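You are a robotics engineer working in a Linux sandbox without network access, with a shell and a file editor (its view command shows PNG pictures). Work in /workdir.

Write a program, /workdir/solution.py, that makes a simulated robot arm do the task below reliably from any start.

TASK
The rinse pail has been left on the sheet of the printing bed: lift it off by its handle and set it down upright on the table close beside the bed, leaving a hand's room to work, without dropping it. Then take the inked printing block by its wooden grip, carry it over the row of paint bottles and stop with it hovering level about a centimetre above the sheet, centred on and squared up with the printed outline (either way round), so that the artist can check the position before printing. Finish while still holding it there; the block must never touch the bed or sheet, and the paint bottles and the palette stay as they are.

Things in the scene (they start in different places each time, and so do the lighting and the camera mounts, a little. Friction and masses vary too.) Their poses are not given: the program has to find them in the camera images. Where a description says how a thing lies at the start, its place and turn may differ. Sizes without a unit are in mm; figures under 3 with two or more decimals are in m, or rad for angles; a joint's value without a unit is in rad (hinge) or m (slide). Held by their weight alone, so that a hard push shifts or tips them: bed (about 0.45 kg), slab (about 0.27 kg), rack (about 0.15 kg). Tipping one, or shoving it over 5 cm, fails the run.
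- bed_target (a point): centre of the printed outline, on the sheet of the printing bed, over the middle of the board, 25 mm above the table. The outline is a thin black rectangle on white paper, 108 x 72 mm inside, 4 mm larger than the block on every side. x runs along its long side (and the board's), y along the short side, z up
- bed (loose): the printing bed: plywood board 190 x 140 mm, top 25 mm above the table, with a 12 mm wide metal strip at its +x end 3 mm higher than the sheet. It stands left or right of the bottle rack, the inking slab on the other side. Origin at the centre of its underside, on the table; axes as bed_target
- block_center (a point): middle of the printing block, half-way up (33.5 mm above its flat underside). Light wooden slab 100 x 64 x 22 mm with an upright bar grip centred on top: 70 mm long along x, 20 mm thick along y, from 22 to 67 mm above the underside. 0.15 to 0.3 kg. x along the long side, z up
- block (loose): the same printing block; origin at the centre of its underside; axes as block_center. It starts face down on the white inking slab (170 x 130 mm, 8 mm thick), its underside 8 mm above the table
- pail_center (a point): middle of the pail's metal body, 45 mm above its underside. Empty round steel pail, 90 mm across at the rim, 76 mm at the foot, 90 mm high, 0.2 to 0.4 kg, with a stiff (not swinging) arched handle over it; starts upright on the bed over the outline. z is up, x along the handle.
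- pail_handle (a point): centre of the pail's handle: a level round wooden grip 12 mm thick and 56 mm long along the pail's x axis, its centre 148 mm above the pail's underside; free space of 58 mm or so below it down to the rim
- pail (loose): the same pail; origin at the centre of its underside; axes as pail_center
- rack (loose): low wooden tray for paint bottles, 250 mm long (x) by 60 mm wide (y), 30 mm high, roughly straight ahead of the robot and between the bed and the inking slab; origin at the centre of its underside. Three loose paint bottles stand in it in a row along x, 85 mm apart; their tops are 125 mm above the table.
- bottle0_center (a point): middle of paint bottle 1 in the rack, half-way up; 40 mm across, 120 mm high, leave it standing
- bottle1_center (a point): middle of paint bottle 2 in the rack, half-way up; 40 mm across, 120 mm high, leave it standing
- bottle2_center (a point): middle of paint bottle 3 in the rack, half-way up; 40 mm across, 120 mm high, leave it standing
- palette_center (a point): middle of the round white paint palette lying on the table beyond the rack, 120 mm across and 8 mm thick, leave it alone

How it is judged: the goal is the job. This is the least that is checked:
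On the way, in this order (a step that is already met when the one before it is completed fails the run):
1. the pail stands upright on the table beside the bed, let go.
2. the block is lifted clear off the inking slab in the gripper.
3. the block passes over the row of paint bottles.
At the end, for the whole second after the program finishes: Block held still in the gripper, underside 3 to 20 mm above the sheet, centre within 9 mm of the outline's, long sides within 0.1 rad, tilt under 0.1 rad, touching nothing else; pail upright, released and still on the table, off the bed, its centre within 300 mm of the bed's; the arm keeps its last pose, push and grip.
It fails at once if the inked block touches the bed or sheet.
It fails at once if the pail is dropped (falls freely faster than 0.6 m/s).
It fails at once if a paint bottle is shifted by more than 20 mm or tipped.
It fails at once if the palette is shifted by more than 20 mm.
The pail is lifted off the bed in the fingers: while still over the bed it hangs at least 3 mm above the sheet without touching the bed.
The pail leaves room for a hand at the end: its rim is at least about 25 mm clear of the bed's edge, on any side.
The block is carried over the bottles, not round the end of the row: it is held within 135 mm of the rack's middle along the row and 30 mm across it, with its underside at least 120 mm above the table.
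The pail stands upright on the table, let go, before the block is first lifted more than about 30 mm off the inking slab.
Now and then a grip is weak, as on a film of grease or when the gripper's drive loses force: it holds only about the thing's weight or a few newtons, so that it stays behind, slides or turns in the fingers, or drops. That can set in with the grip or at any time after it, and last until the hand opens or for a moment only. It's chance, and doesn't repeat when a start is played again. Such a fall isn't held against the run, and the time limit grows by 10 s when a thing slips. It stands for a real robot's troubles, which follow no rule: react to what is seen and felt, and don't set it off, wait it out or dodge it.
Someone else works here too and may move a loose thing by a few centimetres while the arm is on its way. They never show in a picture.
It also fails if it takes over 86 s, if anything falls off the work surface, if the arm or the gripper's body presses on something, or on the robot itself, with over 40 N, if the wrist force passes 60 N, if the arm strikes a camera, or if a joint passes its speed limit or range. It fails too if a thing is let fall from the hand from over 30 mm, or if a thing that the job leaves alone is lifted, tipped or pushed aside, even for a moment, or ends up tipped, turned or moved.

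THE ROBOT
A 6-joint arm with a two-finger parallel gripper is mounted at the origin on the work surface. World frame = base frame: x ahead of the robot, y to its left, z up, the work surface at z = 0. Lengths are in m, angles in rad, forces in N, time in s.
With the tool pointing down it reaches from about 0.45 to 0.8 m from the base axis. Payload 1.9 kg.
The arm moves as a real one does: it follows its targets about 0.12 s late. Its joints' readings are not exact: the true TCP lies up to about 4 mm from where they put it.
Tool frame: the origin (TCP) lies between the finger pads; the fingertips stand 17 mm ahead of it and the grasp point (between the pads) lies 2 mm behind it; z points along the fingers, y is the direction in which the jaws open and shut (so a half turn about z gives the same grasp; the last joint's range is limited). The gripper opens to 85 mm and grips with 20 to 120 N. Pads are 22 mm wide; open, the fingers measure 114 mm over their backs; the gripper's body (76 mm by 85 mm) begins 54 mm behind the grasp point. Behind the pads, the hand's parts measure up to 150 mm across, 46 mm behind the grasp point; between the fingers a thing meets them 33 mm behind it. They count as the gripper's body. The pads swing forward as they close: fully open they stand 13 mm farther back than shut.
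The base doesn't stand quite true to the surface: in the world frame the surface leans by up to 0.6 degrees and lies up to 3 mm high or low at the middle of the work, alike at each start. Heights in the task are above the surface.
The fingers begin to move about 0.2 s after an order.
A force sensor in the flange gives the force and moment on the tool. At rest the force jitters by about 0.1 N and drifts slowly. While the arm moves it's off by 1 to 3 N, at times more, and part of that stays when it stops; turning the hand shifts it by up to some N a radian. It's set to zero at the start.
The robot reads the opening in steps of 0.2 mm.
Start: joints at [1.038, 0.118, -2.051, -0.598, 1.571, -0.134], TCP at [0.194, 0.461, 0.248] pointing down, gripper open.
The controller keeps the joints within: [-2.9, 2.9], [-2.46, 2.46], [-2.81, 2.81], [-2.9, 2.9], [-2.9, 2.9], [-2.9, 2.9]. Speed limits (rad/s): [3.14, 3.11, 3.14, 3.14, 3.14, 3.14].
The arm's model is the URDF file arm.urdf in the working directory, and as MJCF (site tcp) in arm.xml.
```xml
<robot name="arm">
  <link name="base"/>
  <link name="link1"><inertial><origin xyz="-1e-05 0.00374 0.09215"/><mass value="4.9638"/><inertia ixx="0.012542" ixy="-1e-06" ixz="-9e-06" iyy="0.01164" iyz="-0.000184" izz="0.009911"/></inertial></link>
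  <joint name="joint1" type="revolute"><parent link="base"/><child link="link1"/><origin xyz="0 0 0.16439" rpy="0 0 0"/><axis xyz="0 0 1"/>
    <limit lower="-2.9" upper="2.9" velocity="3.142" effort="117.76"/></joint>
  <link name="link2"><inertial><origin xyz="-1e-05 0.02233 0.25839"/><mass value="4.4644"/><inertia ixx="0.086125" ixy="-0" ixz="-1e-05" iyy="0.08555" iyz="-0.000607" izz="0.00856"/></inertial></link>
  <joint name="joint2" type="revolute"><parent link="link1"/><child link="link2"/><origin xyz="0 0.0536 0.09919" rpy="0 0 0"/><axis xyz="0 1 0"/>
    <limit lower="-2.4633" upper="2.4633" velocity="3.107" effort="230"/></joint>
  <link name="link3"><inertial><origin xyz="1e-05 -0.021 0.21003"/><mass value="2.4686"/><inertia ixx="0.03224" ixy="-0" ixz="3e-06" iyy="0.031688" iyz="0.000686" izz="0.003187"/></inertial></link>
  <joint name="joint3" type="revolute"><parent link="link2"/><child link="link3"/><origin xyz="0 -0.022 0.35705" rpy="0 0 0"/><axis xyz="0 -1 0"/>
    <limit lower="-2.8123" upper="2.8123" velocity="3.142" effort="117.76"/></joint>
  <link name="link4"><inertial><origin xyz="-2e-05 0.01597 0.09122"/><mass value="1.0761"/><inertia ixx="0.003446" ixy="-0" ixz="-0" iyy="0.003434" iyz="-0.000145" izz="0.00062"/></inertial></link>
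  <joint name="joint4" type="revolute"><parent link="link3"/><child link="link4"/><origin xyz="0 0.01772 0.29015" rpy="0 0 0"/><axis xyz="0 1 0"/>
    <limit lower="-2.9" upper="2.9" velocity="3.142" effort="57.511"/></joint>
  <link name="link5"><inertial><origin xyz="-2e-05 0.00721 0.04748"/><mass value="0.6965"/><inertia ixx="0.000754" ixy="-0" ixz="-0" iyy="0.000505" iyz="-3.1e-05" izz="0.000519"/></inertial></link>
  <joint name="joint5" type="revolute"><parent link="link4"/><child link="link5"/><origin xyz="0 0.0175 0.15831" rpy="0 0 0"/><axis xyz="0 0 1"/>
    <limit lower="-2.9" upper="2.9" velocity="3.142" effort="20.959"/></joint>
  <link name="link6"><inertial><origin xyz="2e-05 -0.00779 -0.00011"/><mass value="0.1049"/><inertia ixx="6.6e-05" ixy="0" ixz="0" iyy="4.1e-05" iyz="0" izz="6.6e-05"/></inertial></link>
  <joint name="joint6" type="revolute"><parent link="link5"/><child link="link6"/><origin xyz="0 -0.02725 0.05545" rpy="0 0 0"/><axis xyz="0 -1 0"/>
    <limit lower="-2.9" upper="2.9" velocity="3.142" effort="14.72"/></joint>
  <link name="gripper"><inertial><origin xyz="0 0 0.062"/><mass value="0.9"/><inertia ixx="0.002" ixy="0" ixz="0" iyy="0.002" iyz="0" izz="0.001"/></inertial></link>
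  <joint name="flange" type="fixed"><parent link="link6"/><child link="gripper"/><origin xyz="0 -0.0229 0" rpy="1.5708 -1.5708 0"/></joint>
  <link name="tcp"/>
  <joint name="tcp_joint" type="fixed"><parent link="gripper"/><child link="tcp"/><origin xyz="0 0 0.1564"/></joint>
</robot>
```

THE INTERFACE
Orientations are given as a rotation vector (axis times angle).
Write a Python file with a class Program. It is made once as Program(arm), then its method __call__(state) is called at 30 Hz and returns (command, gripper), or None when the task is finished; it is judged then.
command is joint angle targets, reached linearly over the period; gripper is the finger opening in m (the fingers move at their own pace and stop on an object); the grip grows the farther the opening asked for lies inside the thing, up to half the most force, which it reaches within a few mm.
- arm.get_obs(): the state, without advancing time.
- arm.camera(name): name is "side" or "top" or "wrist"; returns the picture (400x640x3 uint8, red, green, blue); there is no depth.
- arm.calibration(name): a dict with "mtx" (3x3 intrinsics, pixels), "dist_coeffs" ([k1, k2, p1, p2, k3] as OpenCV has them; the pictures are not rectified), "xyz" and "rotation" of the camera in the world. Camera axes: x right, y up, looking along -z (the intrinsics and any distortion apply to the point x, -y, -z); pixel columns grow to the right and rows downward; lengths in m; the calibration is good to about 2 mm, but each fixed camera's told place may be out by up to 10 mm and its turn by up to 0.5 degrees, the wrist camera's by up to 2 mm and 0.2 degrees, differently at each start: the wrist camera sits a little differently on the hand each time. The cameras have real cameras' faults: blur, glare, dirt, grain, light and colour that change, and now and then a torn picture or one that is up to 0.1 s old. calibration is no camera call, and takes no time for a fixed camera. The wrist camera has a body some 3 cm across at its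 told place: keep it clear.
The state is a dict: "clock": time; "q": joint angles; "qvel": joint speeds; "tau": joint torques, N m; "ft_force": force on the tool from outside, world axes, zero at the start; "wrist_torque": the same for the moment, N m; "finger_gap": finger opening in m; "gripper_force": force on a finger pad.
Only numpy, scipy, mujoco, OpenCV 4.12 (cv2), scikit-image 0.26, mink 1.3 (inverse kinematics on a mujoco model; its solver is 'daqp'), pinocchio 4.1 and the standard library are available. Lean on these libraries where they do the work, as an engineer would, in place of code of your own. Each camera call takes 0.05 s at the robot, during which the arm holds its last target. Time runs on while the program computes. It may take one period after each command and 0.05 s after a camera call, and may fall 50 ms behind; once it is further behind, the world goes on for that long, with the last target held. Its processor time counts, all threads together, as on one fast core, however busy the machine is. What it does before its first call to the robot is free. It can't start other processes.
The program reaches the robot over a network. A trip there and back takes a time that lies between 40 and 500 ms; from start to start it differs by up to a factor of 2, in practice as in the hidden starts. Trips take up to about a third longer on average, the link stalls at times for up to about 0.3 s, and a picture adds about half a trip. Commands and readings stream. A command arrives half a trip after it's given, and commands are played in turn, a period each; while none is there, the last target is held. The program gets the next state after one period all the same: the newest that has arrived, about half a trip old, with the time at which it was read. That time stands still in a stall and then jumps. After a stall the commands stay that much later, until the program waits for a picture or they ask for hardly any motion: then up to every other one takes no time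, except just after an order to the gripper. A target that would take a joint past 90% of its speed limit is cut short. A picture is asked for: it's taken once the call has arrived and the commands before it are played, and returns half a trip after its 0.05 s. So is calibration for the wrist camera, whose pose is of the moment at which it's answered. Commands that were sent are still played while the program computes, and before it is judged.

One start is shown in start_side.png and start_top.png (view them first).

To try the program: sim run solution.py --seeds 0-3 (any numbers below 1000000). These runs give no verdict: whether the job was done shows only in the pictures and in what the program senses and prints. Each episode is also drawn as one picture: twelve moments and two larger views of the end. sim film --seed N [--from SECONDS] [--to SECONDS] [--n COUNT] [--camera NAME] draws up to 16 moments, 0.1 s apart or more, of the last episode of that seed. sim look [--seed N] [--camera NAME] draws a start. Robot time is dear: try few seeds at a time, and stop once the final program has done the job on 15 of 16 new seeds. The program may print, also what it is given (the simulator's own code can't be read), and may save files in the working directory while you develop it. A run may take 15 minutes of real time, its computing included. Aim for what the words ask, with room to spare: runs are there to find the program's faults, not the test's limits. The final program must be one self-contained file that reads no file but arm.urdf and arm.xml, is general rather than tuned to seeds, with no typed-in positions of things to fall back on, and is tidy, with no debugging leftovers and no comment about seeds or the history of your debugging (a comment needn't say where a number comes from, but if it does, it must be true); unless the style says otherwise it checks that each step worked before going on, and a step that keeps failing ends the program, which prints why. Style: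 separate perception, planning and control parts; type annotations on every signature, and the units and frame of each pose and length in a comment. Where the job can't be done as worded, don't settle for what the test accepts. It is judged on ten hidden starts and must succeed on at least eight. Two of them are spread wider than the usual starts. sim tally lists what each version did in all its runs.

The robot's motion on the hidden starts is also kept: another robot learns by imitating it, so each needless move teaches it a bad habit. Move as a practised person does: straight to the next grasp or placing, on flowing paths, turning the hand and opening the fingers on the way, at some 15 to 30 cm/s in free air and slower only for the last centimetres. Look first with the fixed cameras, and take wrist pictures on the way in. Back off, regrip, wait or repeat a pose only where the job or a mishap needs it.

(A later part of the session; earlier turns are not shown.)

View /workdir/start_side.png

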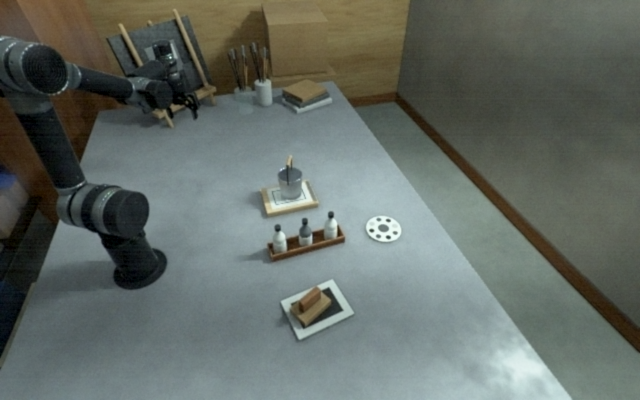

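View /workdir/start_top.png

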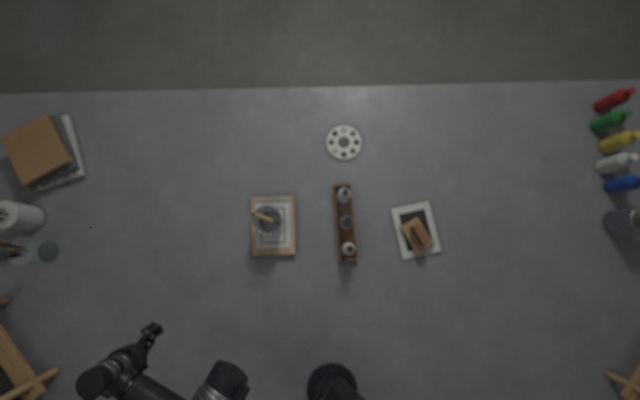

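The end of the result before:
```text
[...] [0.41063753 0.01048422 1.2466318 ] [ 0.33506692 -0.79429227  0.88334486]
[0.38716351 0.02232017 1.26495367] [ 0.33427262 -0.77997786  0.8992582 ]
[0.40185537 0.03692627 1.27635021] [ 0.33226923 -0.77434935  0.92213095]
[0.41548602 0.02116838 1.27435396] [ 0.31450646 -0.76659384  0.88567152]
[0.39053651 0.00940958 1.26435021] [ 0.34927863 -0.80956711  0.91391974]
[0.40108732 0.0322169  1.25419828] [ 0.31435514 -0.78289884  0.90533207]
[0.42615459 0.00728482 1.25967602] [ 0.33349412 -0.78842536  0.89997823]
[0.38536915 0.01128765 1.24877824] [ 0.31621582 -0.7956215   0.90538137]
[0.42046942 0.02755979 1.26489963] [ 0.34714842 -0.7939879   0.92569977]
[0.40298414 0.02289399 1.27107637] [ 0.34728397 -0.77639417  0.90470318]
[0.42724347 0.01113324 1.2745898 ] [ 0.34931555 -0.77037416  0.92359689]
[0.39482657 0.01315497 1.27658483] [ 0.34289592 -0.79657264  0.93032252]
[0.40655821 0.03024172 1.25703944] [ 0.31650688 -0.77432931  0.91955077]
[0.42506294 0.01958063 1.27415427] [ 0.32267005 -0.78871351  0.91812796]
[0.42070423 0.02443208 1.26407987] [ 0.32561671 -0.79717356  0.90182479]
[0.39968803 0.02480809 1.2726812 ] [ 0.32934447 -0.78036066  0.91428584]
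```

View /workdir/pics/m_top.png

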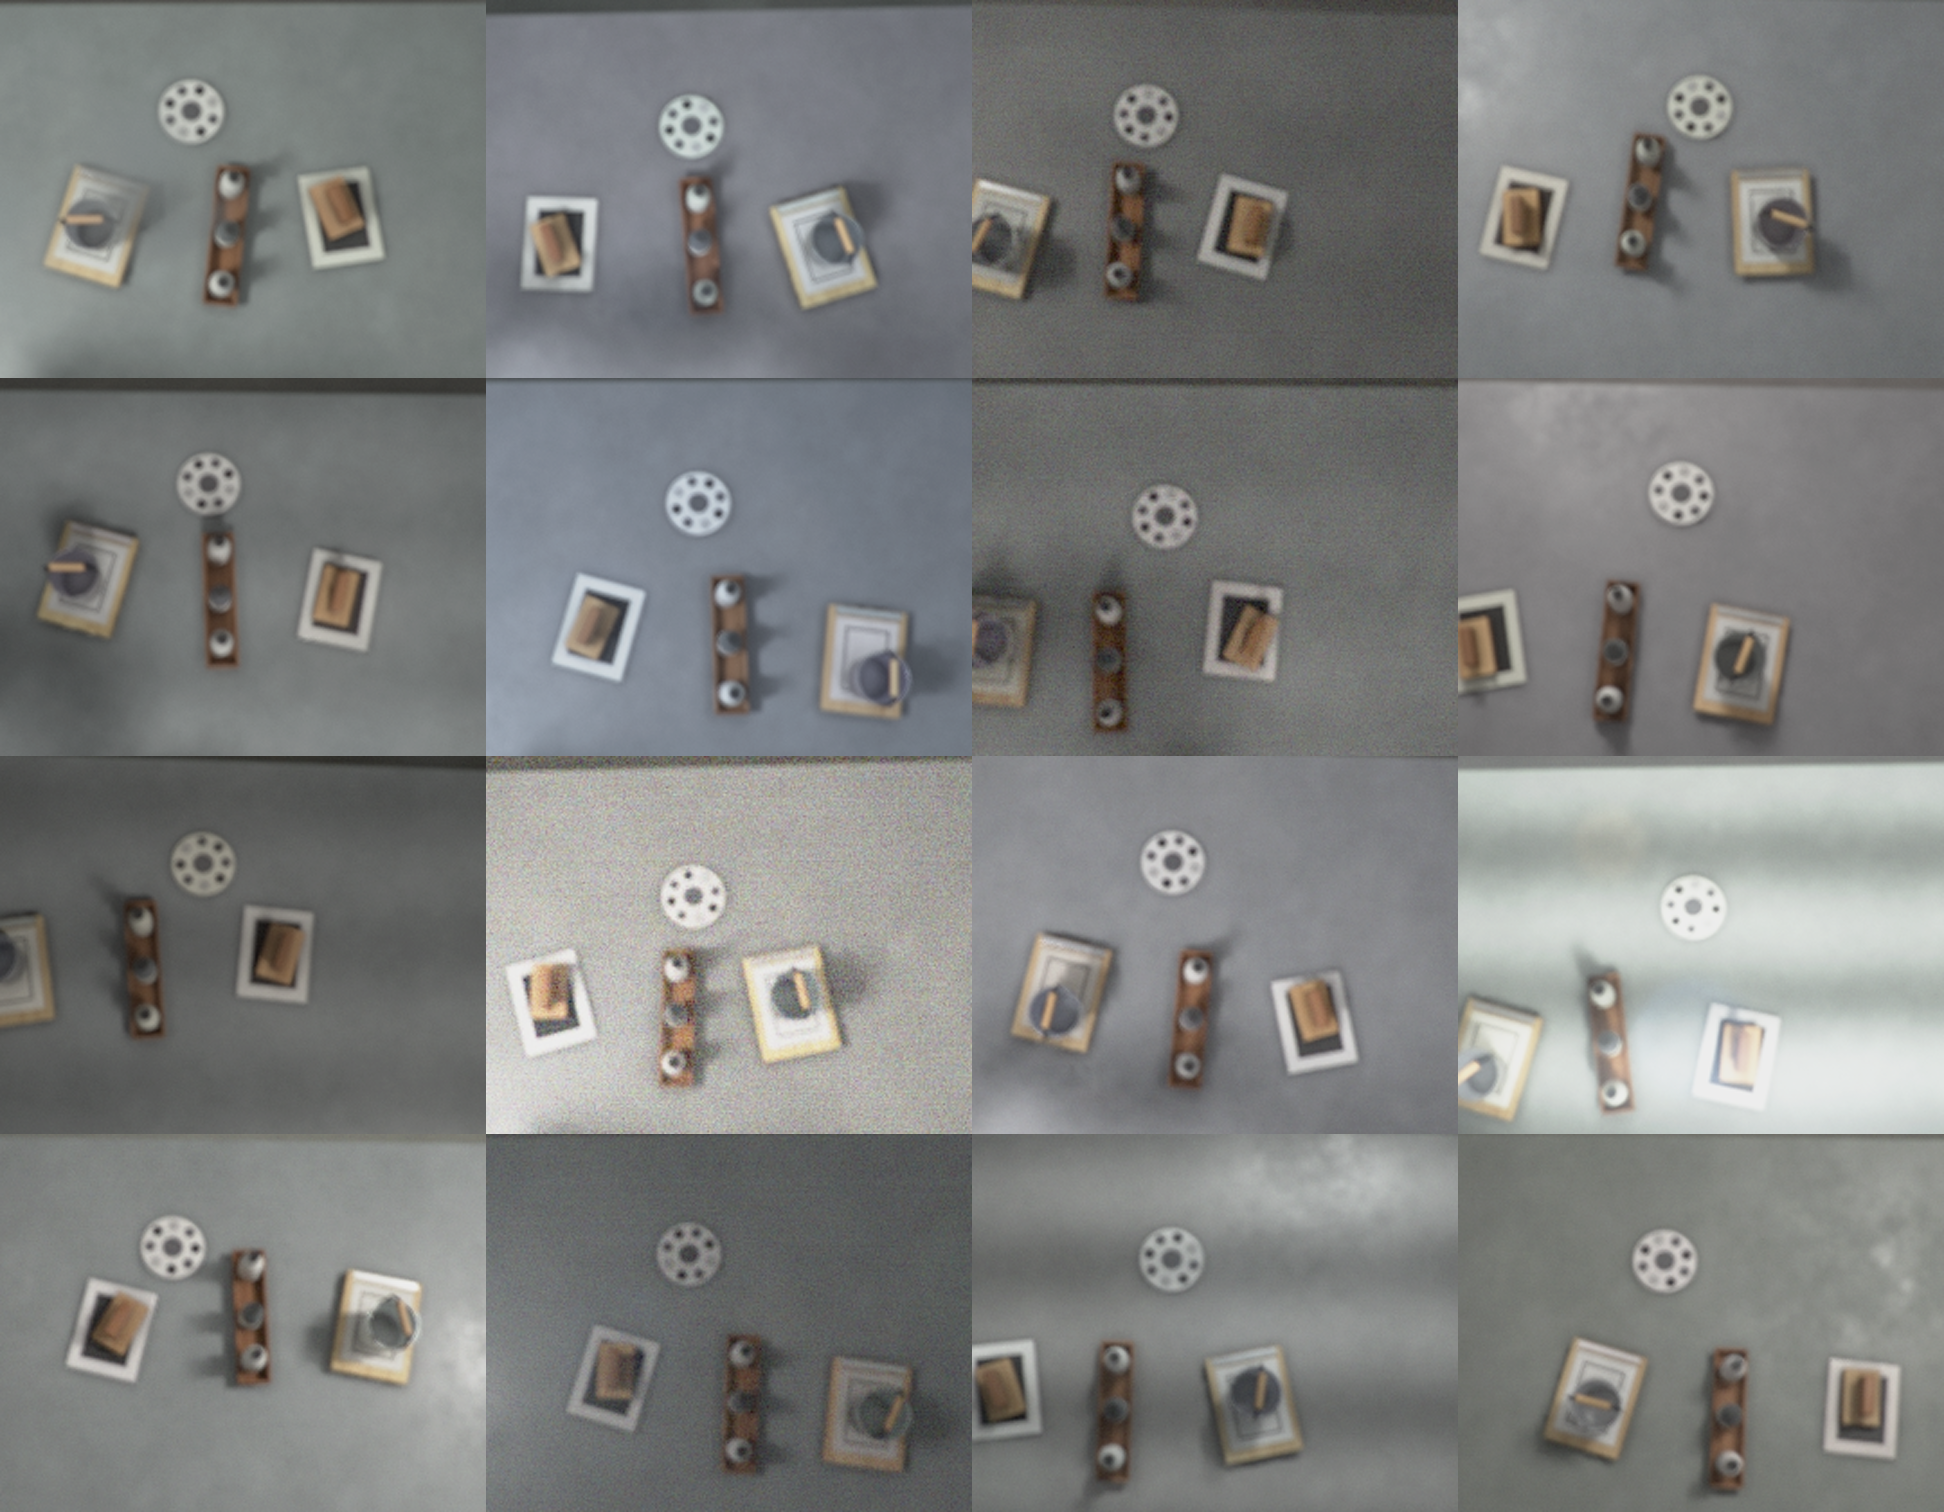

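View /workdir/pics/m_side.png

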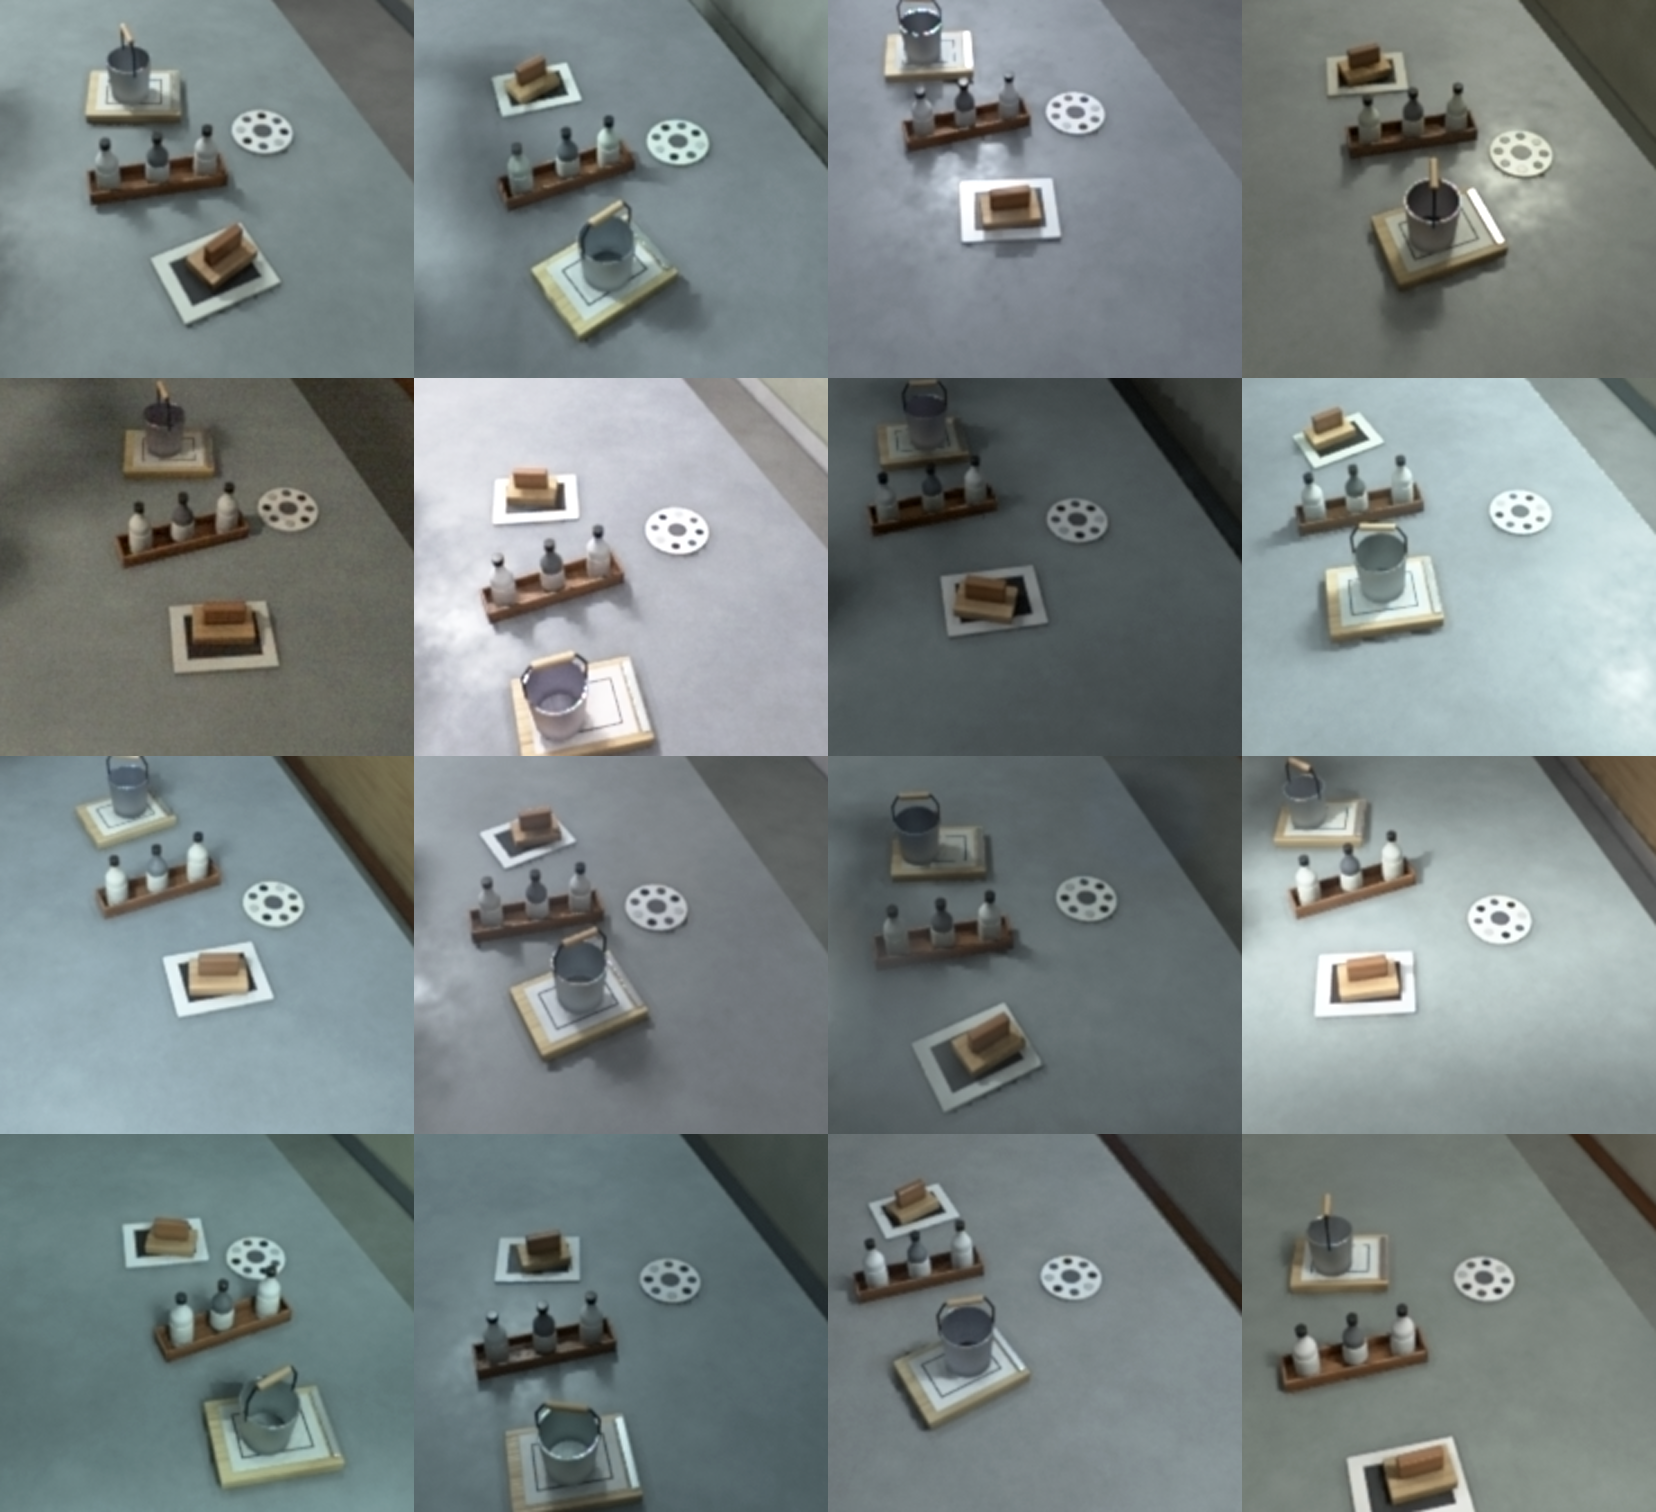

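```bash
cd /workdir; cat > dev/m2.py <<'E'
import numpy as np, pickle, cv2
from scipy.spatial.transform import Rotation as R
D=[pickle.load(open(f'data/s{i}.pkl','rb')) for i in range(16)]
def proj(c,P):
    Rm=R.from_rotvec(c['rotation']).as_matrix()*[1,-1,-1]
    q=(P-c['xyz'])@Rm; u=q[...,:2]/q[...,2:]; r=(u**2).sum(-1,keepdims=True); k=c['dist_coeffs']
    u=u*(1+k[0]*r+k[1]*r*r); return (u*np.diag(c['mtx'])[:2]+c['mtx'][:2,2]).astype(np.float32)
X,Y=np.meshgrid(np.arange(1.0,.25,-.0025),np.arange(.6,-.6,-.0025),indexing='ij')
T=[]
for x in D:
    im=cv2.remap(x['top'][0],proj(x['top'][1],np.dstack([X,Y,X*0+.025])),None,cv2.INTER_LINEAR).astype(np.float32)
    im=cv2.GaussianBlur(im,(0,0),1)
    W=np.log(im[...,0]+10)-np.log(im[...,2]+10); W-=np.median(W)
    T.append(np.clip(60+W*300,0,255).astype(np.uint8))
cv2.imwrite('pics/w.png',np.vstack([np.hstack(T[i*4:i*4+4]) for i in range(4)]))
E
python dev/m2.py
```

View /workdir/pics/w.png

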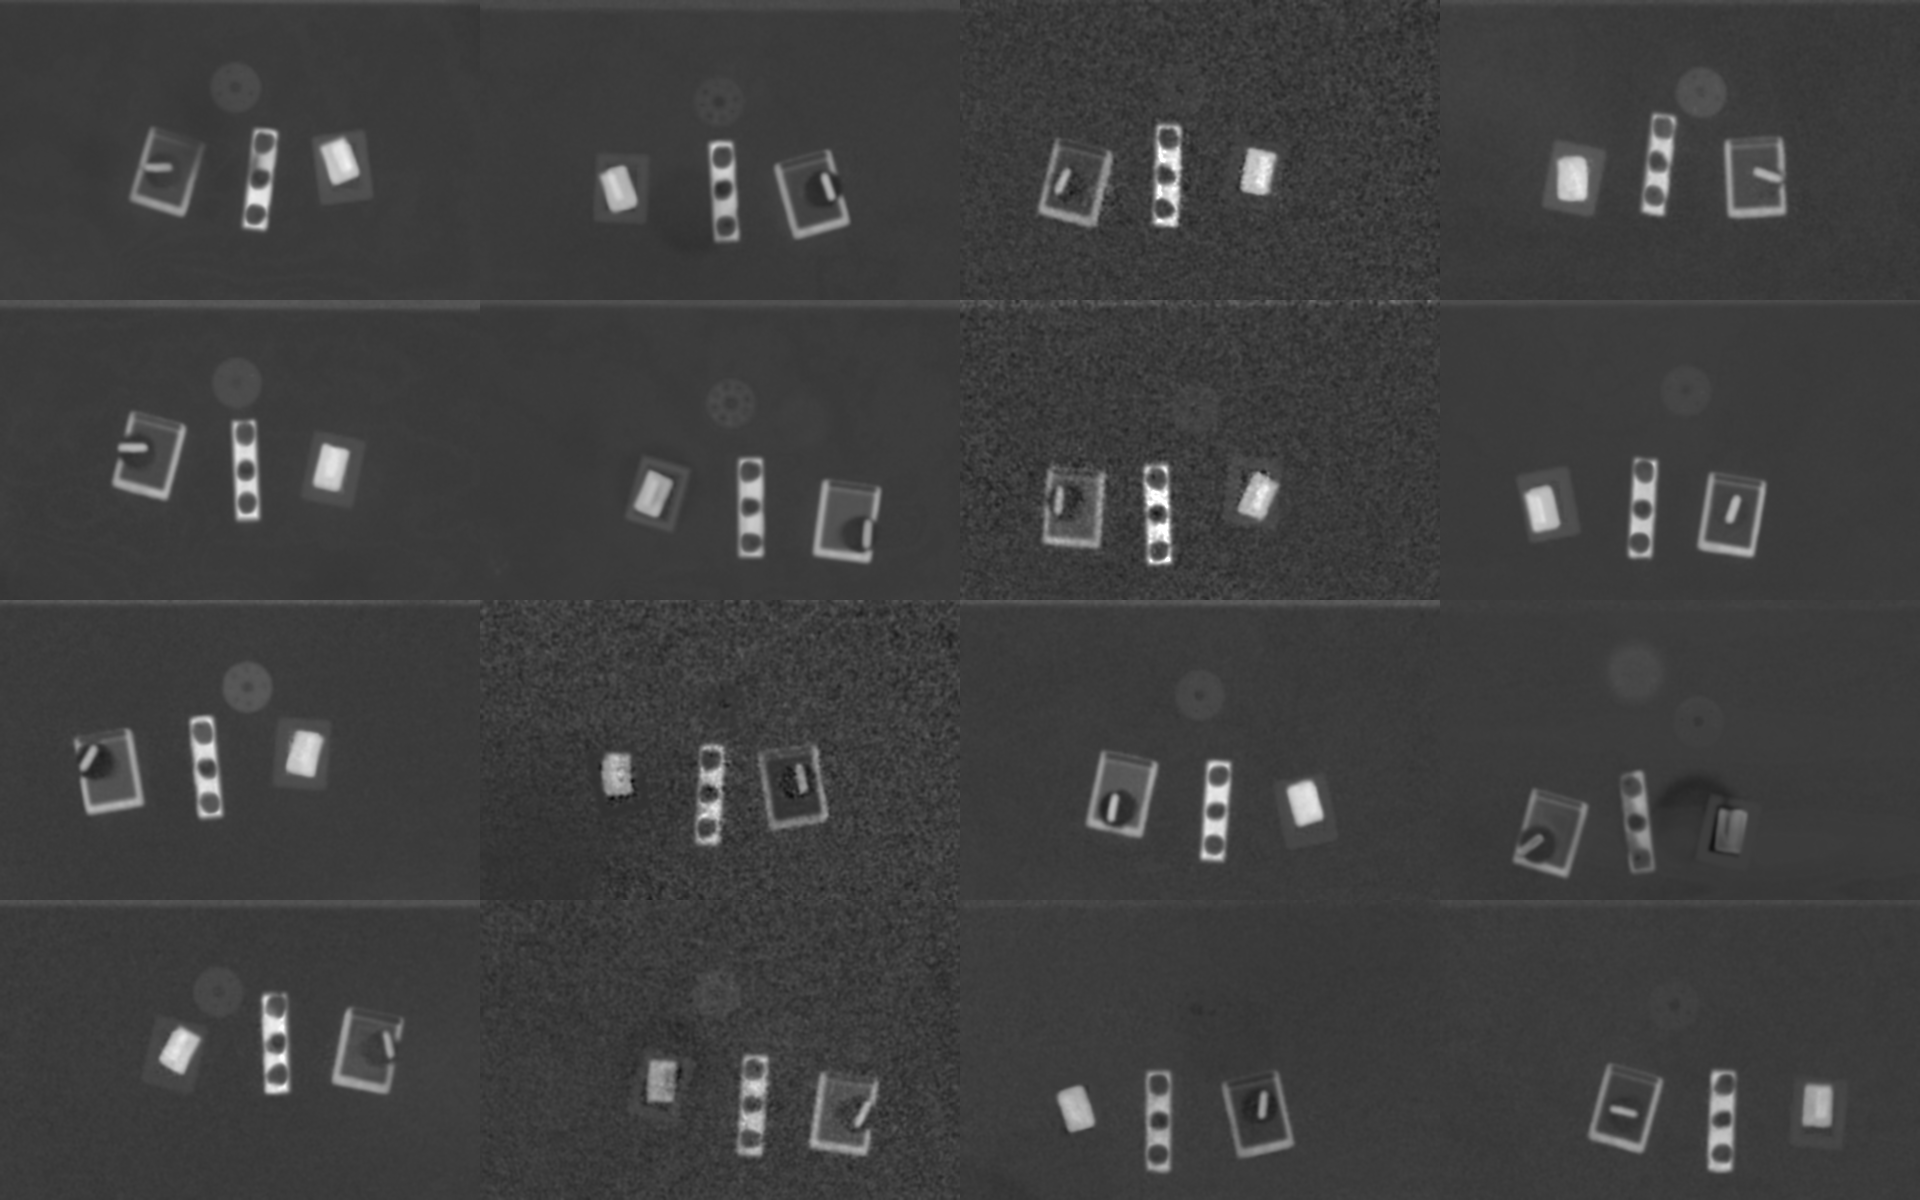

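```bash
cd /workdir; cat > dev/base.py <<'E'
from __future__ import annotations
from dataclasses import dataclass
from typing import Any, Callable, Generator, Iterable, Sequence
import cv2, mink, mujoco
import numpy as np
from scipy.ndimage import gaussian_filter1d
from scipy.spatial.transform import Rotation
cv2.setNumThreads(1)
Array=np.ndarray
PERIOD=1/30
def rigid(rotation,position):
    T=np.eye(4); T[:3,:3]=rotation; T[:3,3]=position; return T
def level(x,y,z,yaw):
    c,s=np.cos(yaw),np.sin(yaw); return rigid([[c,-s,0],[s,c,0],[0,0,1]],(x,y,z))
def shift(x=0,y=0,z=0): return level(x,y,z,0)
DOWN=np.diag([1.,-1,-1,1])
def yaw_of(T): return float(np.arctan2(T[1,0],T[0,0]))
def wrap(a,period=2*np.pi): return (a+period/2)%period-period/2
def apply(T,P): return P@T[:3,:3].T+T[:3,3]
def camera_pose(c): return rigid(Rotation.from_rotvec(c['rotation']).as_matrix(),c['xyz'])@DOWN
class View:
    def __init__(s,image,cal,pose):
        s.pose=pose; s.inv=np.linalg.inv(pose); s.f=np.diag(cal['mtx'])[:2]; s.c=cal['mtx'][:2,2]; s.k=cal['dist_coeffs']; s.image=image
        lg=cv2.log(cv2.GaussianBlur(image.astype(np.float32),(0,0),.8)+10)
        s.warm=lg[...,0]-lg[...,2]; s.warm-=np.median(s.warm[::8,::8])
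    def project(s,P):
        q=apply(s.inv,P); u=q[...,:2]/q[...,2:]; r=np.minimum((u**2).sum(-1,keepdims=True),2)
        return (u*(1+s.k[0]*r+s.k[1]*r*r)*s.f+s.c).astype(np.float32)
def box(u,v,lx,ly,cx=0): return (abs(u-cx)<lx/2)&(abs(v)<ly/2)
def rack(u,v): return box(u,v,.25,.06)&(np.hypot(abs(abs(u)-.0425)-.0425,v)>.02), box(u,v,.29,.1)
def bed(u,v): return box(u,v,.19,.14)&~box(u,v,.174,.116,.008), box(u,v,.22,.17)
def block(u,v): return box(u,v,.1,.064), box(u,v,.14,.104)
def handle(u,v): return box(u,v,.056,.012), box(u,v,.085,.036)
def match(view,shape,size,centre,z,reach,yaws,cell):
    n=int(size/2/cell); a=np.arange(-n,n+1)*cell
    U,V=np.meshgrid(a,a,indexing='ij')
    xs=centre[0]+np.arange(-int(reach[0]/cell)-n,int(reach[0]/cell)+n+1)*cell; ys=centre[1]+np.arange(-int(reach[1]/cell)-n,int(reach[1]/cell)+n+1)*cell
    X,Y=np.meshgrid(xs,ys,indexing='ij')
    im=cv2.remap(view.warm,view.project(np.dstack([X,Y,X*0+z])),None,cv2.INTER_LINEAR)
    best=(-1,)
    for y in yaws:
        c,s=np.cos(y),np.sin(y); t,m=shape(c*U+s*V,-s*U+c*V)
        t=cv2.GaussianBlur(t.astype(np.float32),(0,0),.8); m=m.astype(np.float32)
        t=(t-(t*m).sum()/m.sum())*m; t/=np.linalg.norm(t)
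        num=cv2.matchTemplate(im,t,cv2.TM_CCORR); s1=cv2.matchTemplate(im,m,cv2.TM_CCORR); s2=cv2.matchTemplate(im*im,m,cv2.TM_CCORR)
        r=num/np.sqrt(np.maximum(s2-s1*s1/m.sum(),0)+m.sum()*.03**2)
        _,v,_,(j,i)=cv2.minMaxLoc(r)
        if v>best[0]: best=(v,xs[i+n],ys[j+n],y)
    return best
def scene(v):
    Y=np.arange(-np.pi/2,np.pi/2,.1)
    r=match(v,rack,.31,(.6,0),.025,(.25,.25),Y,.005)
    b=match(v,bed,.28,(.6,0),.025,(.25,.5),Y,.005)
    k=match(v,block,.18,(.6,r[2]-.25*np.sign(b[2]-r[2])),.03,(.25,.15),Y,.004)
    h=match(v,handle,.1,b[1:3],.173,(.06,.05),Y,.002)
    return r,b,k,h
def coords(T):
    az=np.arctan2(T[1,3],T[0,3]); yaw=az+wrap(yaw_of(T)-az)
    return np.r_[Rotation.from_matrix(T[:3,:3]@(level(0,0,0,yaw)@DOWN)[:3,:3].T).as_rotvec(),yaw]
def trajectory(start,vias,goal,speed=.28,turn=(0,1),end_speed=None):
    P=[start[:3,3],*[np.array(v,float) for v in vias],goal[:3,3]]
    pts=[P[0]]; t=np.linspace(0,1,25)[:,None]
    for i in range(1,len(P)-1):
        a=P[i]+(P[i-1]-P[i])*(.7 if i==1 else .5); b=P[i]+(P[i+1]-P[i])*(.7 if i==len(P)-2 else .5)
        pts+=list((1-t)**2*a+2*t*(1-t)*P[i]+t*t*b)
    pts=np.array(pts+[P[-1]]); s=np.r_[0,np.cumsum(np.linalg.norm(np.diff(pts,axis=0),axis=1)+1e-9)]
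    S=np.linspace(0,s[-1],200); ds=S[1]; X=np.column_stack([np.interp(S,s,c) for c in pts.T])
    f=np.clip((S/S[-1]-turn[0])/(turn[1]-turn[0]),0,1); f=f*f*(3-2*f)
    c0,c1=coords(start),coords(goal); C=c0+f[:,None]*(c1-c0)
    v=np.minimum(speed,1.5/(np.linalg.norm(np.gradient(C,ds,axis=0),axis=1)+1e-9))
    if end_speed: v=np.minimum(v,end_speed+3*np.maximum(S[-1]-S-.008,0))
    v[0]=v[-1]=0
    for i in range(1,200): v[i]=min(v[i],np.sqrt(v[i-1]**2+2*.8*ds))
    for i in range(198,-1,-1): v[i]=min(v[i],np.sqrt(v[i+1]**2+2*.8*ds))
    T=np.r_[0,np.cumsum(2*ds/(v[1:]+v[:-1]))]
    tt=np.arange(-2*PERIOD,T[-1]+3*PERIOD,PERIOD)
    Z=gaussian_filter1d(np.column_stack([np.interp(tt,T,c) for c in np.c_[X,C].T]),1.2,axis=0,mode='nearest',radius=2)
    return [rigid(Rotation.from_rotvec(z[3:6]).as_matrix()@(level(0,0,0,z[6])@DOWN)[:3,:3],z[:3]) for z in Z]
class Kin:
    def __init__(s):
        s.m=mujoco.MjModel.from_xml_path('arm.xml'); s.c=mink.Configuration(s.m); s.t=mink.FrameTask('tcp','site',1.,.5,lm_damping=1e-3); s.l=[mink.ConfigurationLimit(s.m)]
    def fk(s,q): s.c.update(q); return s.c.get_transform_frame_to_world('tcp','site').as_matrix()
    def ik(s,T,q):
        s.c.update(q); s.t.set_target(mink.SE3.from_matrix(T))
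        for _ in range(2): s.c.integrate_inplace(mink.solve_ik(s.c,[s.t],1.,'daqp',damping=1e-6,limits=s.l),1.)
        return s.c.q.copy()
E
cat > dev/t1.py <<'E'
import sys; sys.path.insert(0,'dev')
from base import *
import pickle,time
np.set_printoptions(precision=3,suppress=True,linewidth=200)
for i in range(16):
    x=pickle.load(open(f'data/s{i}.pkl','rb')); t=time.time()
    r=scene(View(*x['top'],camera_pose(x['top'][1])))
    print(i,*[np.array(a) for a in r],round(time.time()-t,2))
E
python dev/t1.py
```

```text
0 [ 0.804  0.555 -0.05  -0.171] [ 0.708  0.57   0.185 -0.271] [ 0.943  0.596 -0.248  0.329] [0.741 0.562 0.187 1.529] 0.12
1 [ 0.848  0.525 -0.01   0.029] [ 0.665  0.515 -0.23   0.229] [0.95  0.528 0.252 0.329] [ 0.857  0.517 -0.234  0.329] 0.14
2 [ 0.816  0.565  0.085 -0.071] [ 0.712  0.545  0.315 -0.271] [ 0.934  0.572 -0.145 -0.171] [ 0.867  0.531  0.309 -0.371] 0.11
3 [ 0.836  0.595  0.055 -0.171] [ 0.725  0.56  -0.185  0.029] [0.925 0.552 0.269 0.029] [ 0.836  0.546 -0.189  1.229] 0.11
4 [ 0.891  0.575 -0.015  0.029] [ 0.74   0.61   0.23  -0.271] [ 0.955  0.58  -0.225 -0.271] [0.863 0.604 0.238 1.529] 0.11
5 [ 0.866  0.485 -0.075  0.029] [ 0.829  0.45  -0.315 -0.171] [ 0.954  0.516  0.167 -0.371] [ 0.806  0.48  -0.337 -0.171] 0.11
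6 [0.871 0.465 0.105 0.029] [ 0.681  0.485  0.315 -0.071] [ 0.937  0.508 -0.145 -0.371] [ 0.857  0.491  0.311 -0.071] 0.11
7 [ 0.88   0.48   0.095 -0.071] [ 0.783  0.465 -0.13  -0.171] [0.948 0.476 0.345 0.229] [ 0.854  0.467 -0.114 -0.371] 0.11
8 [0.873 0.58  0.085 0.129] [0.702 0.575 0.33  0.129] [ 0.937  0.616 -0.161 -0.271] [ 0.866  0.583  0.338 -0.571] 0.12
9 [ 0.847  0.515  0.025 -0.071] [ 0.629  0.53  -0.185  0.129] [0.935 0.564 0.259 0.029] [ 0.835  0.538 -0.175  0.229] 0.12
10 [ 0.912  0.475 -0.04  -0.071] [ 0.67   0.515  0.195 -0.171] [ 0.959  0.492 -0.262  0.329] [ 0.87   0.477  0.193 -0.171] 0.11
11 [0.781 0.445 0.105 0.129] [ 0.718  0.42   0.325 -0.271] [ 0.741  0.424 -0.129 -0.071] [ 0.728  0.48   0.329 -0.271] 0.11
12 [ 0.838  0.645 -0.09   0.029] [ 0.742  0.625 -0.315 -0.171] [ 0.958  0.624  0.152 -0.471] [ 0.88   0.613 -0.321  0.229] 0.11
13 [ 0.88   0.49  -0.08  -0.071] [ 0.685  0.47  -0.31  -0.171] [ 0.919  0.548  0.146 -0.071] [ 0.817  0.462 -0.312 -0.471] 0.11
14 [0.85  0.45  0.105 0.029] [ 0.759  0.465 -0.145  0.229] [0.953 0.48  0.311 0.329] [ 0.889  0.481 -0.135 -0.171] 0.11
15 [ 0.86   0.45  -0.105 -0.071] [ 0.774  0.48   0.14  -0.271] [ 0.943  0.488 -0.343 -0.071] [0.913 0.464 0.128 1.329] 0.12
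```

```bash
cd /workdir; cat dev/base.py > dev/p2.py; cat >> dev/p2.py <<'E'
import pickle,time
class Program:
    def __init__(s,arm):
        s.arm=arm; s.k=Kin(); s.g=s.run(); s.log=[]; s.pics=[]; s.gap=.085; s.tag=''
    def __call__(s,st):
        s.st=st; r=next(s.g,None)
        if r is None: pickle.dump((s.log,s.pics),open('/workdir/data/last.pkl','wb'))
        else: s.log.append((s.tag,st,r))
        return r
    def go(s,tag,vias,goal,**kw):
        s.tag=tag
        for T in trajectory(s.T,vias,goal,**kw):
            s.q=s.k.ik(T,s.q); s.T=T; yield s.q,s.gap
    def hold(s,t,tag='hold'):
        s.tag=tag
        for _ in range(int(t*30)): yield s.q,s.gap
    def pic(s,tag,cam='wrist'):
        im=s.arm.camera(cam); st=s.arm.get_obs(); cal=s.cal[cam]
        pose=s.k.fk(st['q'])@s.mount if cam=='wrist' else camera_pose(cal)
        s.pics.append((tag,cam,im,cal,pose,st,s.k.fk(st['q']))); return View(im,cal,pose)
    def hand(s,m,z,ref=None):
        ref=np.arctan2(m[2],m[1]) if ref is None else ref
        return level(m[1],m[2],z,ref+wrap(m[3]-ref,np.pi))@DOWN
    def run(s):
        s.q=s.st['q']; s.T=s.k.fk(s.q)
        s.cal={c:s.arm.calibration(c) for c in('top','side','wrist')}
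        s.mount=np.linalg.inv(s.k.fk(s.arm.get_obs()['q']))@camera_pose(s.cal['wrist'])
        r,b,k,h=scene(s.pic('scene','top')); s.pic('scene','side')
        yield from s.go('topail',[],s.hand(h,.245)); yield from s.hold(.25)
        h=match(s.pic('pail'),handle,.1,h[1:3],.173,(.05,.05),h[3]+np.arange(-.6,.6,.03),.001); print(h)
        G=s.hand(h,.171,yaw_of(s.T))
        yield from s.go('down',[G[:3,3]+[0,0,.035]],G,end_speed=.05,turn=(0,.6)); yield from s.hold(.2); s.pic('pail at')
        s.gap=0; yield from s.hold(1.2,'close'); s.pic('pail held')
        side=np.sign(b[2]-r[2]); p=apply(level(b[1],b[2],0,b[3]),np.array([-.02,side*.19,0]))
        P=level(p[0],p[1],.171-.025+.008,yaw_of(G))@DOWN
        yield from s.go('carry',[G[:3,3]+[0,0,.05],P[:3,3]+[0,0,.06]],P,end_speed=.04); yield from s.hold(.3); s.pic('pail low')
        f0=s.st['ft_force'][2]; s.tag='touch'
        for i in range(60):
            s.T=shift(z=-.0003)@s.T; s.q=s.k.ik(s.T,s.q); yield s.q,s.gap
            if s.st['ft_force'][2]-f0>5: break
        yield from s.hold(.3,'touched'); s.gap=.085; yield from s.hold(.7,'open')
        L=s.hand(k,.135)
        yield from s.go('toblock',[P[:3,3]+[0,0,.09],L[:3,3]+[0,0,.1]],L,turn=(.15,.9)); yield from s.hold(.25)
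        k=match(s.pic('block'),block,.16,k[1:3],.03,(.05,.05),k[3]+np.arange(-.3,.3,.02),.001); print(k)
        s.pic('block','top'); s.pic('block','side')
        G=s.hand(k,.056,yaw_of(s.T))
        yield from s.go('down',[G[:3,3]+[0,0,.045]],G,end_speed=.05,turn=(0,.6)); yield from s.hold(.2); s.pic('block at')
        s.gap=0; yield from s.hold(1.2,'close'); s.pic('block held')
        H=s.hand(b,.15)
        yield from s.go('carry',[G[:3,3]+[0,0,.18],H[:3,3]+[0,0,.086]],H); yield from s.hold(.25); s.pic('bed')
        yield from s.go('down',[],shift(z=-.03)@H); yield from s.hold(.25); s.pic('bed mid')
        yield from s.go('down',[],shift(z=-.062)@H); yield from s.hold(.25); s.pic('bed low')
E
for s in 0 1 2; do sim run dev/p2.py --seeds $s; mv data/last.pkl data/p$s.pkl; done
cat > dev/show.py <<'E'
import pickle,sys,cv2,numpy as np
log,pics=pickle.load(open(sys.argv[1],'rb'))
T=[]
for p in pics:
    if p[1]!='wrist' and len(sys.argv)<3: continue
    im=p[2][...,::-1].copy(); cv2.putText(im,'%s %.1f'%(p[0],p[5]['clock']),(5,20),0,.6,(0,0,255),2); T.append(im)
while len(T)%3: T.append(T[0]*0)
cv2.imwrite('pics/show.png',np.vstack([np.hstack(T[i:i+3]) for i in range(0,len(T),3)]))
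E
python dev/show.py data/p0.pkl
```

View /workdir/pics/show.png

```text
seed 0: ran (23.53 s, 0.42 s of it while the program computed)
  peaks (forces smoothed over 0.04 s; joint_speed as a share of its limit): {'wrist_N': 8.99, 'joint_speed': 0.29}
  printed:
    (0.9139525890350342, np.float64(0.5529999999999999), np.float64(0.18), np.float64(1.5892036732051067))
    (0.898984432220459, np.float64(0.594), np.float64(-0.248), np.float64(0.38920367320510546))
seed 0 drawn, picture: /workdir/pics/film_19_0.png
1 run
seed 1: ran (24.52 s, 0.39 s of it while the program computed)
  peaks (forces smoothed over 0.04 s; joint_speed as a share of its limit): {'wrist_N': 5.48, 'joint_speed': 0.25}
  printed:
    (0.8134734630584717, np.float64(0.524), np.float64(-0.24600000000000002), np.float64(0.3592036732051057))
    (0.8624457120895386, np.float64(0.535), np.float64(0.245), np.float64(0.3492036732051054))
seed 1 drawn, picture: /workdir/pics/film_20_1.png
1 run
seed 2: ran (23.58 s, 0.45 s of it while the program computed)
  peaks (forces smoothed over 0.04 s; joint_speed as a share of its limit): {'wrist_N': 8.23, 'joint_speed': 0.35}
  printed:
    (0.9267000555992126, np.float64(0.5179999999999999), np.float64(0.306), np.float64(-0.430796326794895))
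    (0.939094066619873, np.float64(0.5619999999999999), np.float64(-0.147), np.float64(-0.19079632679489505))
seed 2 drawn, picture: /workdir/pics/film_21_2.png
1 run
```

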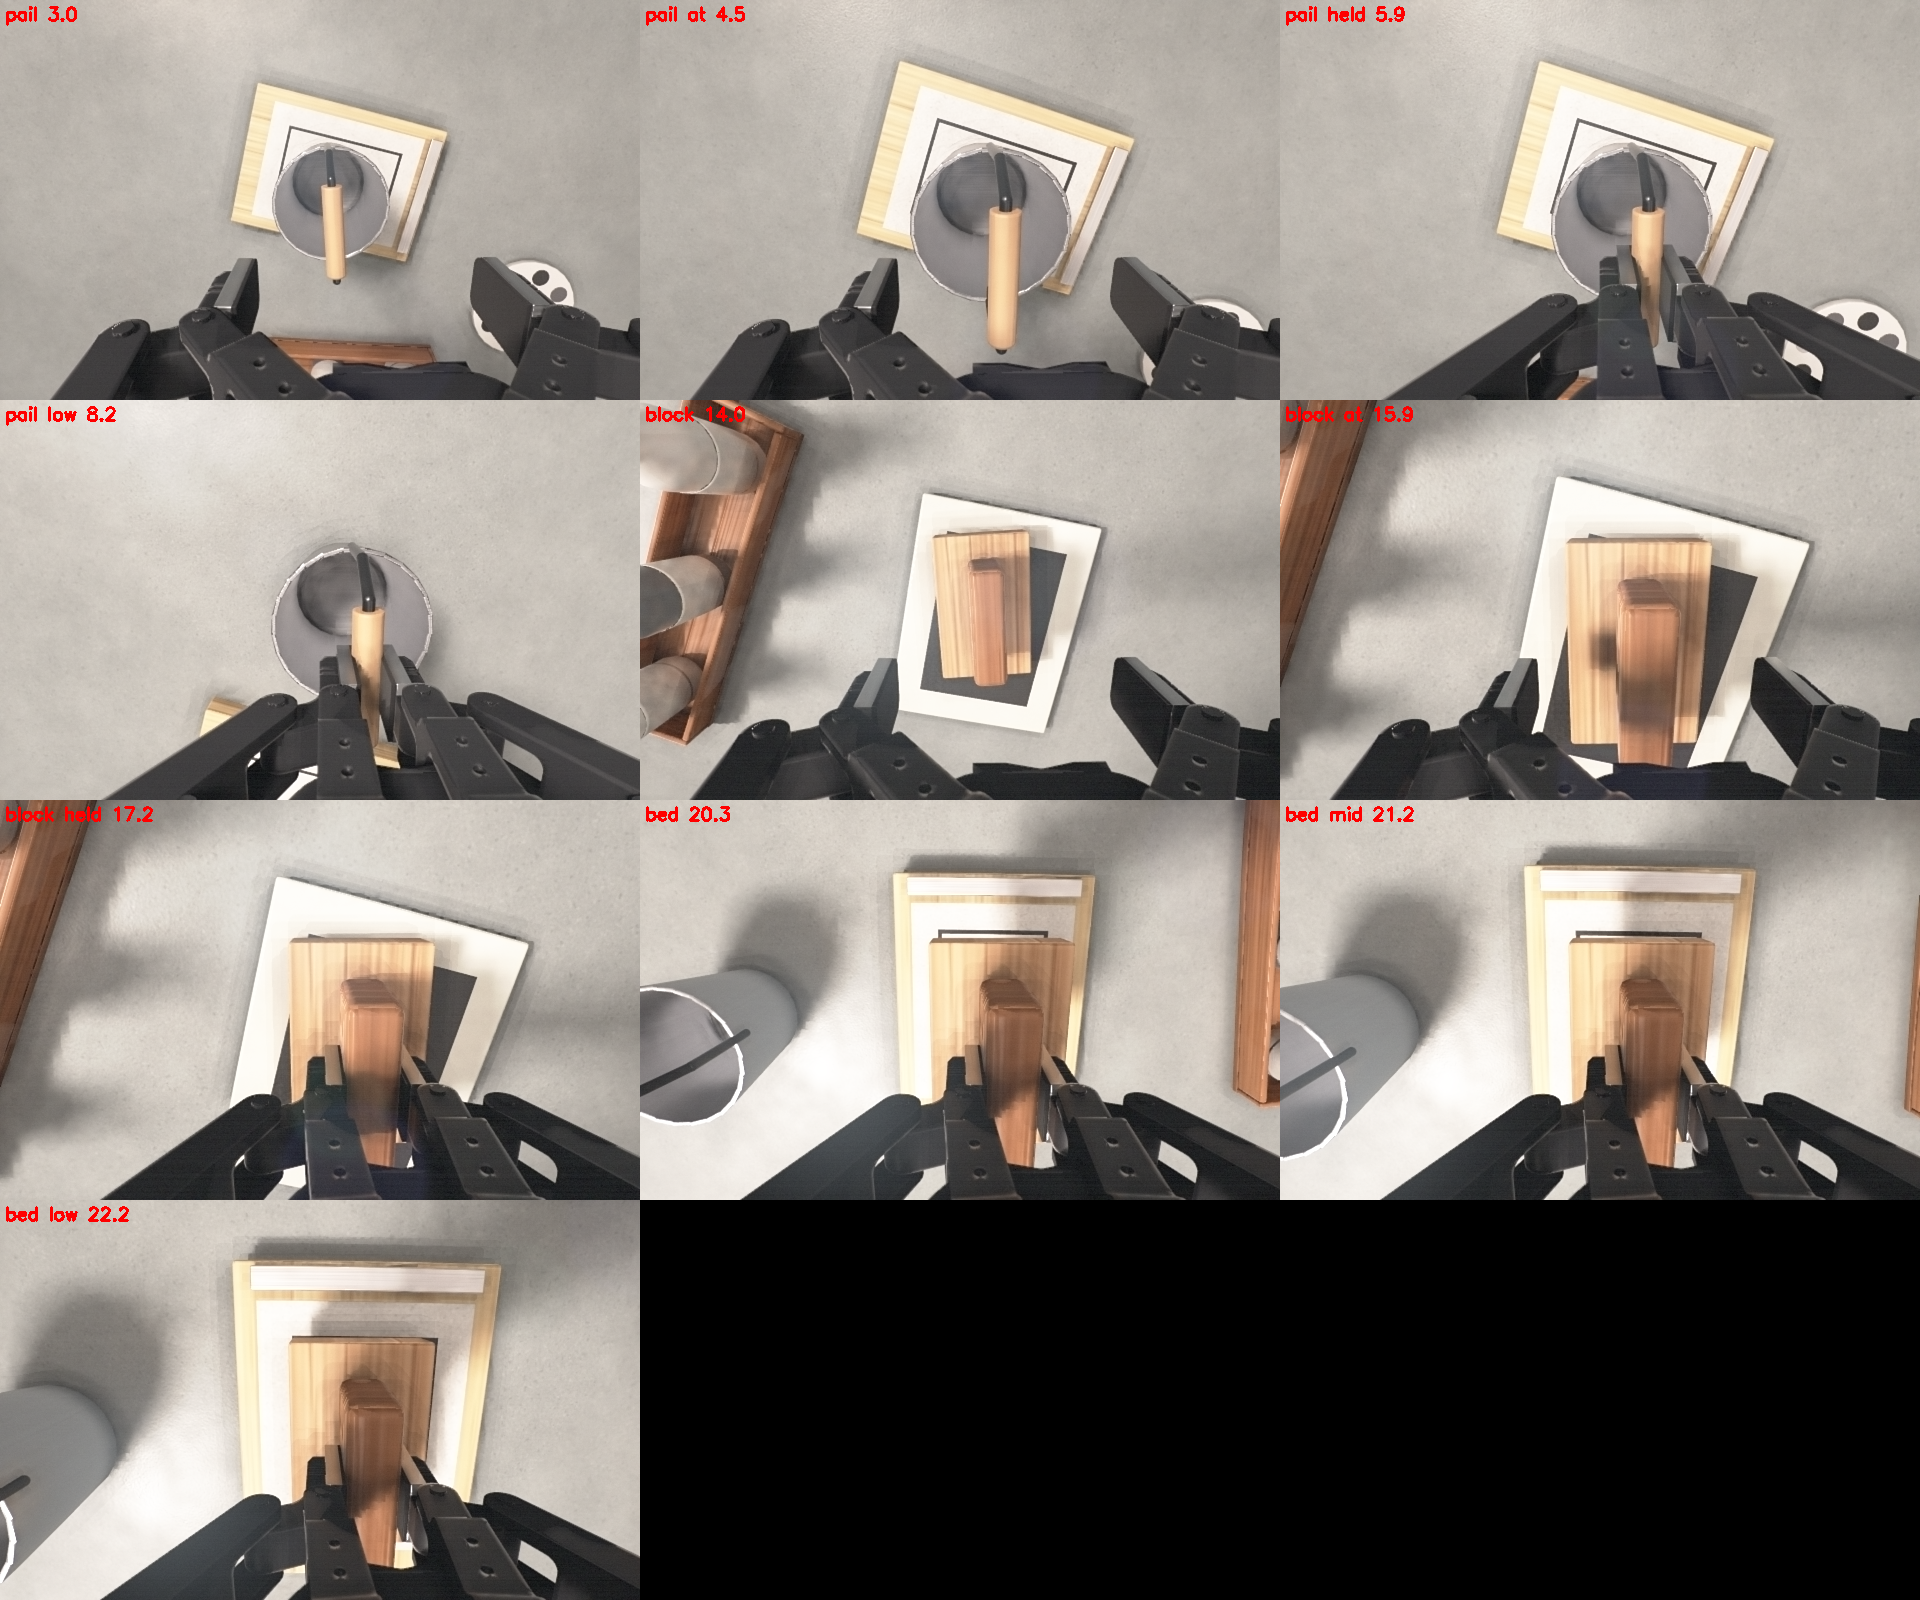

